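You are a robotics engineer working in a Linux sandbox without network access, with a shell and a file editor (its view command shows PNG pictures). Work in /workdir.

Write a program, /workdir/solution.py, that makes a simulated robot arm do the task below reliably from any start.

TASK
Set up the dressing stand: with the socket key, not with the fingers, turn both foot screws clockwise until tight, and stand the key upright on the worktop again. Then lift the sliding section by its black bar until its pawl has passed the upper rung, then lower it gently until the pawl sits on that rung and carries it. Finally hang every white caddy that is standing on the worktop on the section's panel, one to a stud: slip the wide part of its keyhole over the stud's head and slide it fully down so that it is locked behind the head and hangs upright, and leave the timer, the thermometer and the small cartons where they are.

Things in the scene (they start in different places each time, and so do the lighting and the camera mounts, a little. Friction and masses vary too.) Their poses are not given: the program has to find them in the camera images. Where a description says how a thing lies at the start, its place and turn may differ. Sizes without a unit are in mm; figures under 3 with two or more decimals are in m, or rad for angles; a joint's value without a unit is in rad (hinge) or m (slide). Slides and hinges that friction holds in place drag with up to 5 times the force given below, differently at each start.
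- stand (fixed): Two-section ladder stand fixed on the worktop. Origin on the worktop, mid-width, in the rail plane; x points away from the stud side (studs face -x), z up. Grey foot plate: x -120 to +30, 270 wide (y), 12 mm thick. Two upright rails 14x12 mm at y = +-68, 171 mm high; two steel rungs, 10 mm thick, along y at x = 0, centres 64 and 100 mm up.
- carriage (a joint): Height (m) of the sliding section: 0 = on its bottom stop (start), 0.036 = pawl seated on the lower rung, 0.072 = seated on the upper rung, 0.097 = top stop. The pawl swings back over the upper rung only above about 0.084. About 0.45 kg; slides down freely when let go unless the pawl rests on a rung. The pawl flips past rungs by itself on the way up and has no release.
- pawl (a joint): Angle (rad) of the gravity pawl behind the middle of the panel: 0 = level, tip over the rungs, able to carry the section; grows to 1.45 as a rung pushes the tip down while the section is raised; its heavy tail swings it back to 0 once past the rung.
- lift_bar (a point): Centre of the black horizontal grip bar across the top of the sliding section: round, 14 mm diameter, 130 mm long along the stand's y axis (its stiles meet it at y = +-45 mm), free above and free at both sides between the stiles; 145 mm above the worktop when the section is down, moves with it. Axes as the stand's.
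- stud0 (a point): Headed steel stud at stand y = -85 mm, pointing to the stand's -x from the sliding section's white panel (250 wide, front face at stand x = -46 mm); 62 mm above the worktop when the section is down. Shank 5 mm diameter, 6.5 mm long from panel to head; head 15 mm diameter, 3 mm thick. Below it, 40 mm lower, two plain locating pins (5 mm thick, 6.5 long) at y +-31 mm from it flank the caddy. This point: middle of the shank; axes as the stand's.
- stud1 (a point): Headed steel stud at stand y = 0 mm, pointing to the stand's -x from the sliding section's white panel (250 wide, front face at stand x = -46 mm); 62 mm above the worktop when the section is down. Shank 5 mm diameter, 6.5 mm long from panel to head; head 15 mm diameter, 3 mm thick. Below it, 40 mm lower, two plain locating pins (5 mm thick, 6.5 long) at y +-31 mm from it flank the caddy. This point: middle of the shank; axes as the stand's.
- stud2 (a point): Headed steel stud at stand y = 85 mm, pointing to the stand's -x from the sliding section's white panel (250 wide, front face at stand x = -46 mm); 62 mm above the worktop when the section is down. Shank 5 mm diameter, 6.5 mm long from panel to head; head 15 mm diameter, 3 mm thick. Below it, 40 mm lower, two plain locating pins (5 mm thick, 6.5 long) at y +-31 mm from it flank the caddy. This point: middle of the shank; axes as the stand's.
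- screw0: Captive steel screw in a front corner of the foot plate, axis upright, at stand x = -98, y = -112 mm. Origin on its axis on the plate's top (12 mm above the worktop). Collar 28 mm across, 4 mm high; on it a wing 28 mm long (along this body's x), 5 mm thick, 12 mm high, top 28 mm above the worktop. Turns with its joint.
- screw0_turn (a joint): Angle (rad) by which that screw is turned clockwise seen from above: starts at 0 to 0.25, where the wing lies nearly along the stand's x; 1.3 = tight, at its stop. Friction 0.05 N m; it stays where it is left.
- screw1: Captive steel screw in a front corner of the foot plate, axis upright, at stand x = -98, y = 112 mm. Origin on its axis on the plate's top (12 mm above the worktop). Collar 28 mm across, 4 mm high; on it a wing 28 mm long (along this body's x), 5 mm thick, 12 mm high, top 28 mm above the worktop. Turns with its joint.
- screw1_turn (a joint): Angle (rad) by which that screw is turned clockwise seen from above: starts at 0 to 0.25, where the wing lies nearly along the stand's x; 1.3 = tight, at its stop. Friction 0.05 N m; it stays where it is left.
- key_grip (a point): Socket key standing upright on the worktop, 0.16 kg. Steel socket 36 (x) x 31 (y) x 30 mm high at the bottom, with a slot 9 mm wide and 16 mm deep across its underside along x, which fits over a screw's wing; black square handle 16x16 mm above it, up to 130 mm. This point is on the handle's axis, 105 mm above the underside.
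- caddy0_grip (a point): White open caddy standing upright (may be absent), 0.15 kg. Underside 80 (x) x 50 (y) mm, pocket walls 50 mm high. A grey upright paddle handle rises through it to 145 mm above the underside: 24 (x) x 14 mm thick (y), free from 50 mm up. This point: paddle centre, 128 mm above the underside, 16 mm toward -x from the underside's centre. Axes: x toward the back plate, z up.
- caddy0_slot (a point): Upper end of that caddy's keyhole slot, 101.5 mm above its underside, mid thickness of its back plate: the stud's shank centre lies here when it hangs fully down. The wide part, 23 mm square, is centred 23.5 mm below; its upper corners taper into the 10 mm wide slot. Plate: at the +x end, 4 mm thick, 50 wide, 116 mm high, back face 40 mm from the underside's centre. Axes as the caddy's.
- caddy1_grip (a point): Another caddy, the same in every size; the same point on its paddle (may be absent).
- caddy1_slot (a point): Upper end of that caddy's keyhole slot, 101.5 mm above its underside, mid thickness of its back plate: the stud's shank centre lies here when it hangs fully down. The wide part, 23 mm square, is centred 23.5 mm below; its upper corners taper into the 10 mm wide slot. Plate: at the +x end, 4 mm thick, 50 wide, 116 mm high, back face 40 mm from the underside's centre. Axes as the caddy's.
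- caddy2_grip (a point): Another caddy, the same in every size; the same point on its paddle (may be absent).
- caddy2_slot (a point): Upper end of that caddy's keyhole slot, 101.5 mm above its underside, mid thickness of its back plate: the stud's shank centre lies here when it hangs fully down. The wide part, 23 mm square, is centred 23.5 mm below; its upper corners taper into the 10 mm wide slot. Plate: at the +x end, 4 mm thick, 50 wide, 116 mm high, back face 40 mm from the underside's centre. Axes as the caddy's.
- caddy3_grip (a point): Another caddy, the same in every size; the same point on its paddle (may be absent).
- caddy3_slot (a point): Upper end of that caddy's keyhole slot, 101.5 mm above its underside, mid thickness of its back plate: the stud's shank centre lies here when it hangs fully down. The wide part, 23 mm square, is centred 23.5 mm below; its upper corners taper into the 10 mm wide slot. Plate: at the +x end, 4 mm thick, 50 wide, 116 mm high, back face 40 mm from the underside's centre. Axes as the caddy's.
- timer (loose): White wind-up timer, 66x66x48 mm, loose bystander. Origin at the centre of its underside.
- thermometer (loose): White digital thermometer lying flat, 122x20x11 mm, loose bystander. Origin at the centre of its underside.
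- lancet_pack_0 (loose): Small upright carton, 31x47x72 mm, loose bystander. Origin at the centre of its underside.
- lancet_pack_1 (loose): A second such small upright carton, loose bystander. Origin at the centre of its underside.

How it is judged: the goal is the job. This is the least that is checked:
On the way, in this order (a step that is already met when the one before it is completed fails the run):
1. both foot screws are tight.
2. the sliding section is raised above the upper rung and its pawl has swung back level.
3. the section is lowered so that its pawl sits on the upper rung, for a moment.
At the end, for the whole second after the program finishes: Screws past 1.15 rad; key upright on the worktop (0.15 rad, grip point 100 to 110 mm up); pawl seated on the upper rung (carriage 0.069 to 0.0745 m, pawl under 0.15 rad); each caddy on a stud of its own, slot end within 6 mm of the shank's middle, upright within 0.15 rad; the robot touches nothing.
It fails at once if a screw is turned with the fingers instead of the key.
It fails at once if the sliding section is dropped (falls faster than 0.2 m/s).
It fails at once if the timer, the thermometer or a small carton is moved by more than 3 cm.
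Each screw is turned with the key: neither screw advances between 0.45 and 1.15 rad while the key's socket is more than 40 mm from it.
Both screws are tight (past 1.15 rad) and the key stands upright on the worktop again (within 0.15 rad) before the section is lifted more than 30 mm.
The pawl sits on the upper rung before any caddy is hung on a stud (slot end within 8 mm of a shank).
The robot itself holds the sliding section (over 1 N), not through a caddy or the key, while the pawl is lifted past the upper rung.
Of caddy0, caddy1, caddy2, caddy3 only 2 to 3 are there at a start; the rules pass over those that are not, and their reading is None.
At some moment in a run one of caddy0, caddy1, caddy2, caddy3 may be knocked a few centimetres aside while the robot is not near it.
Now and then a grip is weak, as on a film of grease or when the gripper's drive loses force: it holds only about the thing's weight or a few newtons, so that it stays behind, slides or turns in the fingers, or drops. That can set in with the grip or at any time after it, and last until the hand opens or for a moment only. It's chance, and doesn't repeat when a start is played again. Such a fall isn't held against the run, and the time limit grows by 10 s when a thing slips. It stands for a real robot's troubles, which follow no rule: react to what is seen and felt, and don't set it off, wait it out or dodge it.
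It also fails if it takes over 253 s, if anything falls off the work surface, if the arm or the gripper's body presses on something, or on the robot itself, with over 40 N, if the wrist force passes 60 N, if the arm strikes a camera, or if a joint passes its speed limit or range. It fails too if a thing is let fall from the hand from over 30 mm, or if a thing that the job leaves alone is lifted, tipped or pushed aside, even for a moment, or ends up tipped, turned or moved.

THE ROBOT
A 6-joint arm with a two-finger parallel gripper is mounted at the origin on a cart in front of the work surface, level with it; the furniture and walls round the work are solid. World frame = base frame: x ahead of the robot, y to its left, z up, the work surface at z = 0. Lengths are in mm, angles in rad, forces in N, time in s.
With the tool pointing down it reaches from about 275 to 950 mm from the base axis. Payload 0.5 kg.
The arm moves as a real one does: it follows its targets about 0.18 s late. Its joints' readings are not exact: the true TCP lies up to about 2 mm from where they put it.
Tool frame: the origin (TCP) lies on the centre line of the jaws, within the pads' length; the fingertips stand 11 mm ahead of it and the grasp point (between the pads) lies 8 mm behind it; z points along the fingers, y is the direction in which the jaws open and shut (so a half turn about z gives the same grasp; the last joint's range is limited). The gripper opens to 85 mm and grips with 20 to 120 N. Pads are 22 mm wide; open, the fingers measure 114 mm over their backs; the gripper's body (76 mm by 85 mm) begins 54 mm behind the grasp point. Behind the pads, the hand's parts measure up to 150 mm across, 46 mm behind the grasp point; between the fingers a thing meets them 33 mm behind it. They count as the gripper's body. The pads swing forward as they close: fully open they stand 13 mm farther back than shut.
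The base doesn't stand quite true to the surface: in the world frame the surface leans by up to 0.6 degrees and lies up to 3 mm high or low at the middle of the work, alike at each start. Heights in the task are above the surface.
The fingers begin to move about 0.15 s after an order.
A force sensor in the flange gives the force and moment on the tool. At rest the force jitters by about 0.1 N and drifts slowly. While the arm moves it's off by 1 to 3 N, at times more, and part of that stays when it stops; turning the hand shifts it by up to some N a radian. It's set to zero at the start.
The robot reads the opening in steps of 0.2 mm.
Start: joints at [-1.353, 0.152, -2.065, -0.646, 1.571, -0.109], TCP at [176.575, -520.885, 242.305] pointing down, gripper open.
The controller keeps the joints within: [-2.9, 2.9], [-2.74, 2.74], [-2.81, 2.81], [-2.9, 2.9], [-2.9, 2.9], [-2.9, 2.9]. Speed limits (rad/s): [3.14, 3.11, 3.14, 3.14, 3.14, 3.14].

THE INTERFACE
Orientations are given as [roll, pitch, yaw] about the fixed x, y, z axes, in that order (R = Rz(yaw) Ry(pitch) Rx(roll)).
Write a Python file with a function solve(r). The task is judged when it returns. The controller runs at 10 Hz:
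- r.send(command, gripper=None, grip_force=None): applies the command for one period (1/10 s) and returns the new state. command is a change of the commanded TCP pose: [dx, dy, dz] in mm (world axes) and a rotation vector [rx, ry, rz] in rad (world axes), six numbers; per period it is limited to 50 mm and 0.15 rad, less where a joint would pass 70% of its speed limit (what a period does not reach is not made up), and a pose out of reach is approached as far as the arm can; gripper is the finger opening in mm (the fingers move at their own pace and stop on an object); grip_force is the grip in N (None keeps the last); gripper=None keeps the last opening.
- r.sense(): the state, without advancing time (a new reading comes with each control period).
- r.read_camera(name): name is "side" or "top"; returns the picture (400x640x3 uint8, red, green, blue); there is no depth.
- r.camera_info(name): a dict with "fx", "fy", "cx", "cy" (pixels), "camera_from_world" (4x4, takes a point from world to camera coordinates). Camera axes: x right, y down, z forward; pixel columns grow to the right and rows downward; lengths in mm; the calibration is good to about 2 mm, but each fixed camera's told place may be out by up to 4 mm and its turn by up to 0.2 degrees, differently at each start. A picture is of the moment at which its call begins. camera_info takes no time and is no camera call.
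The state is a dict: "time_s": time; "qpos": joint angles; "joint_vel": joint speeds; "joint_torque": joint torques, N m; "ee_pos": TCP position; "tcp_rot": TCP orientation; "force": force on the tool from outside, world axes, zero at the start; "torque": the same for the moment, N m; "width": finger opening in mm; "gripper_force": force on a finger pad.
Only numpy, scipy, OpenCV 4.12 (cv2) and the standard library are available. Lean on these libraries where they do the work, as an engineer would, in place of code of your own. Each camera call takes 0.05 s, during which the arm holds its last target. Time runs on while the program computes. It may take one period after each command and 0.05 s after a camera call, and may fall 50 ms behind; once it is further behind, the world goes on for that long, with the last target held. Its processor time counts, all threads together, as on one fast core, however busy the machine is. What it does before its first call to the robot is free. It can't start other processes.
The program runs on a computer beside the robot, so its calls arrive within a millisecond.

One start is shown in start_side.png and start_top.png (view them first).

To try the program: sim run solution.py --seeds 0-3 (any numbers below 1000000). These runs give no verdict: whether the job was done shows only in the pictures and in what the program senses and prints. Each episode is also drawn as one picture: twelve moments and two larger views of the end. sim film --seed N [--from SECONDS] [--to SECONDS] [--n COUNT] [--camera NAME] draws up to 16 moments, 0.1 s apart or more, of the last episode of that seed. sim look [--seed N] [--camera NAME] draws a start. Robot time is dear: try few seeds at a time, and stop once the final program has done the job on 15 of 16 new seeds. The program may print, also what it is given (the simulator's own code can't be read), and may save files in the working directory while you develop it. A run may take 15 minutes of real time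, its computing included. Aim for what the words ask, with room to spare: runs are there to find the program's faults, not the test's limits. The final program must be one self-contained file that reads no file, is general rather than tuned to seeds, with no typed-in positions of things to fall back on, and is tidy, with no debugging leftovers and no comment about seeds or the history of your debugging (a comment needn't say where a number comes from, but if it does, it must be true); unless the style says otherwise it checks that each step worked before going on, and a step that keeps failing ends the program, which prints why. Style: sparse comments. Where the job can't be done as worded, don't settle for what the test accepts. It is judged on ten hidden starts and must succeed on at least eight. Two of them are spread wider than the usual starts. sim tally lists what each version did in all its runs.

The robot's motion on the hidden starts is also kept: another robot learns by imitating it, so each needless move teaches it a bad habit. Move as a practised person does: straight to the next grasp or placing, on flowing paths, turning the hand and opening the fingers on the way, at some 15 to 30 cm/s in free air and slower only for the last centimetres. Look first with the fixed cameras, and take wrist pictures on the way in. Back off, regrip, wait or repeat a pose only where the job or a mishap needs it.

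View /workdir/start_side.png

View /workdir/start_top.png

```bash
cd /workdir; ls -la; sim --help; nproc; python3 -c "import sys,numpy,scipy,cv2;print(sys.version,numpy.__version__,scipy.__version__,cv2.__version__)"
```

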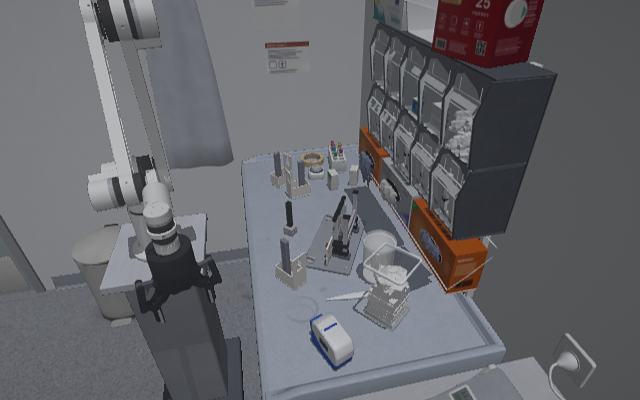

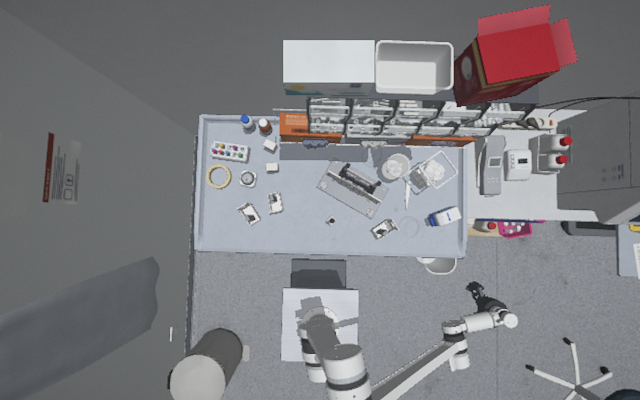

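```text
total 664
drwxr-xr-x  3 agent agent   4096 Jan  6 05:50 .
drwxr-xr-x 23 root  root    4096 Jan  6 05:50 ..
drwxr-xr-x  2 agent agent   4096 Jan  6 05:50 pics
-rw-r--r--  1 agent agent 303817 Jan  1  1970 start_side.png
-rw-r--r--  1 agent agent 357869 Jan  1  1970 start_top.png
usage: sim [-h] {run,look,film,tally} ...

positional arguments:
  {run,look,film,tally}

options:
  -h, --help            show this help message and exit
4
3.13.15 (main, Aug  5 2026, 12:25:43) [GCC 15.3.0] 2.3.5 1.16.1 4.12.0
```

```bash
cd /workdir; for c in run look film tally; do sim $c --help; done; ls pics
cat > probe.py <<'E'
import numpy as np, cv2, pickle, time
def solve(r):
    s=r.sense(); print(s)
    d={}
    for n in ['side','top']:
        d[n]=r.read_camera(n); d[n+'_i']=r.camera_info(n); print(d[n+'_i'])
    for n in ['wrist']:
        try: print(r.camera_info(n))
        except Exception as e: print(e)
    print([a for a in dir(r) if not a.startswith('_')])
    import glob
    k=len(glob.glob('/workdir/data/s*.pkl'))
    pickle.dump(d,open(f'/workdir/data/s{k:03d}.pkl','wb'))
E
mkdir -p data; time sim run probe.py --seeds 0
python3 -c "
import cv2
a=cv2.imread('start_top.png')[100:270,185:480]; cv2.imwrite('z1.png',cv2.resize(a,None,fx=5,fy=5,interpolation=cv2.INTER_CUBIC))
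a=cv2.imread('start_side.png')[130:380,230:480]; cv2.imwrite('z2.png',cv2.resize(a,None,fx=5,fy=5,interpolation=cv2.INTER_CUBIC))"
```

View /workdir/z1.png

View /workdir/z2.png

```text
usage: sim run [-h] [--seeds SEEDS] [--film] program

positional arguments:
  program

options:
  -h, --help     show this help message and exit
  --seeds SEEDS
  --film
usage: sim look [-h] [--seed SEED] [--camera CAMERA]

options:
  -h, --help       show this help message and exit
  --seed SEED
  --camera CAMERA
usage: sim film [-h] [--seed SEED] [--from START] [--to STOP] [--n N]
                [--camera CAMERA]

options:
  -h, --help       show this help message and exit
  --seed SEED
  --from START
  --to STOP
  --n N
  --camera CAMERA
usage: sim tally [-h] [program]

positional arguments:
  program

options:
  -h, --help  show this help message and exit
seed 0: ran (1.4 s)
  peaks (forces smoothed over 0.04 s; joint_speed as a share of its limit): {'wrist_N': 0.02, 'joint_speed': 0.0}
  printed:
    {'time_s': 0.0, 'qpos': array([-1.35320397,  0.15214429, -2.06587492, -0.64534685,  1.57079647,
           -0.10920867]), 'joint_vel': array([ 4.22433564e-04, -1.87861006e-04, -6.96581573e-05,  3.57687750e-04,
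           -5.52184465e-04,  2.93919899e-04]), 'joint_torque': array([ 4.88434935e-02, -1.27556509e+01,  9.80797877e+00, -2.09037469e+00,
           -2.46557178e-03,  1.62869203e-02]), 'ee_pos': array([ 176.46262252, -520.39066007,  241.62914128]), 'tcp_rot': array([-3.14138804e+00,  1.86484642e-03, -1.24399511e+00]), 'force': array([0., 0., 0.]), 'torque': array([-3.56565550e-05, -5.01699120e-04,  3.03483015e-04]), 'gripper_force': 0.0, 'width': 85.374}
    {'fx': 378.8805406985319, 'fy': 378.8805406985319, 'cx': 316.5604854832162, 'cy': 199.0225304710246, 'camera_from_world': array([[ 9.79798730e-01, -1.98354639e-01, -2.54928465e-02,
            -5.14112996e+02],
           [-1.29027787e-01, -5.29600185e-01, -8.38376690e-01,
             1.64725619e+02],
           [ 1.52794890e-01,  8.24729702e-01, -5.44494848e-01,
             1.28128588e+03],
           [ 0.00000000e+00,  0.00000000e+00,  0.00000000e+00,
             1.00000000e+00]])}
    {'fx': 340.01232572952745, 'fy': 340.01232572952745, 'cx': 316.905255066374, 'cy': 195.8307011321001, 'camera_from_world': array([[ 4.09893651e-03, -9.99970978e-01, -6.42190814e-03,
             3.17627153e+01],
           [-9.98887673e-01, -3.79265529e-03, -4.70003504e-02,
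             5.50590872e+02],
           [ 4.69746303e-02,  6.60741633e-03, -9.98874229e-01,
             1.39697490e+03],
           [ 0.00000000e+00,  0.00000000e+00,  0.00000000e+00,
             1.00000000e+00]])}
    cameras: side, top
    ['PlanningError', 'camera_info', 'read_camera', 'send', 'sense']
1 run

real	0m6.095s
user	0m0.021s
sys	0m0.007s
```

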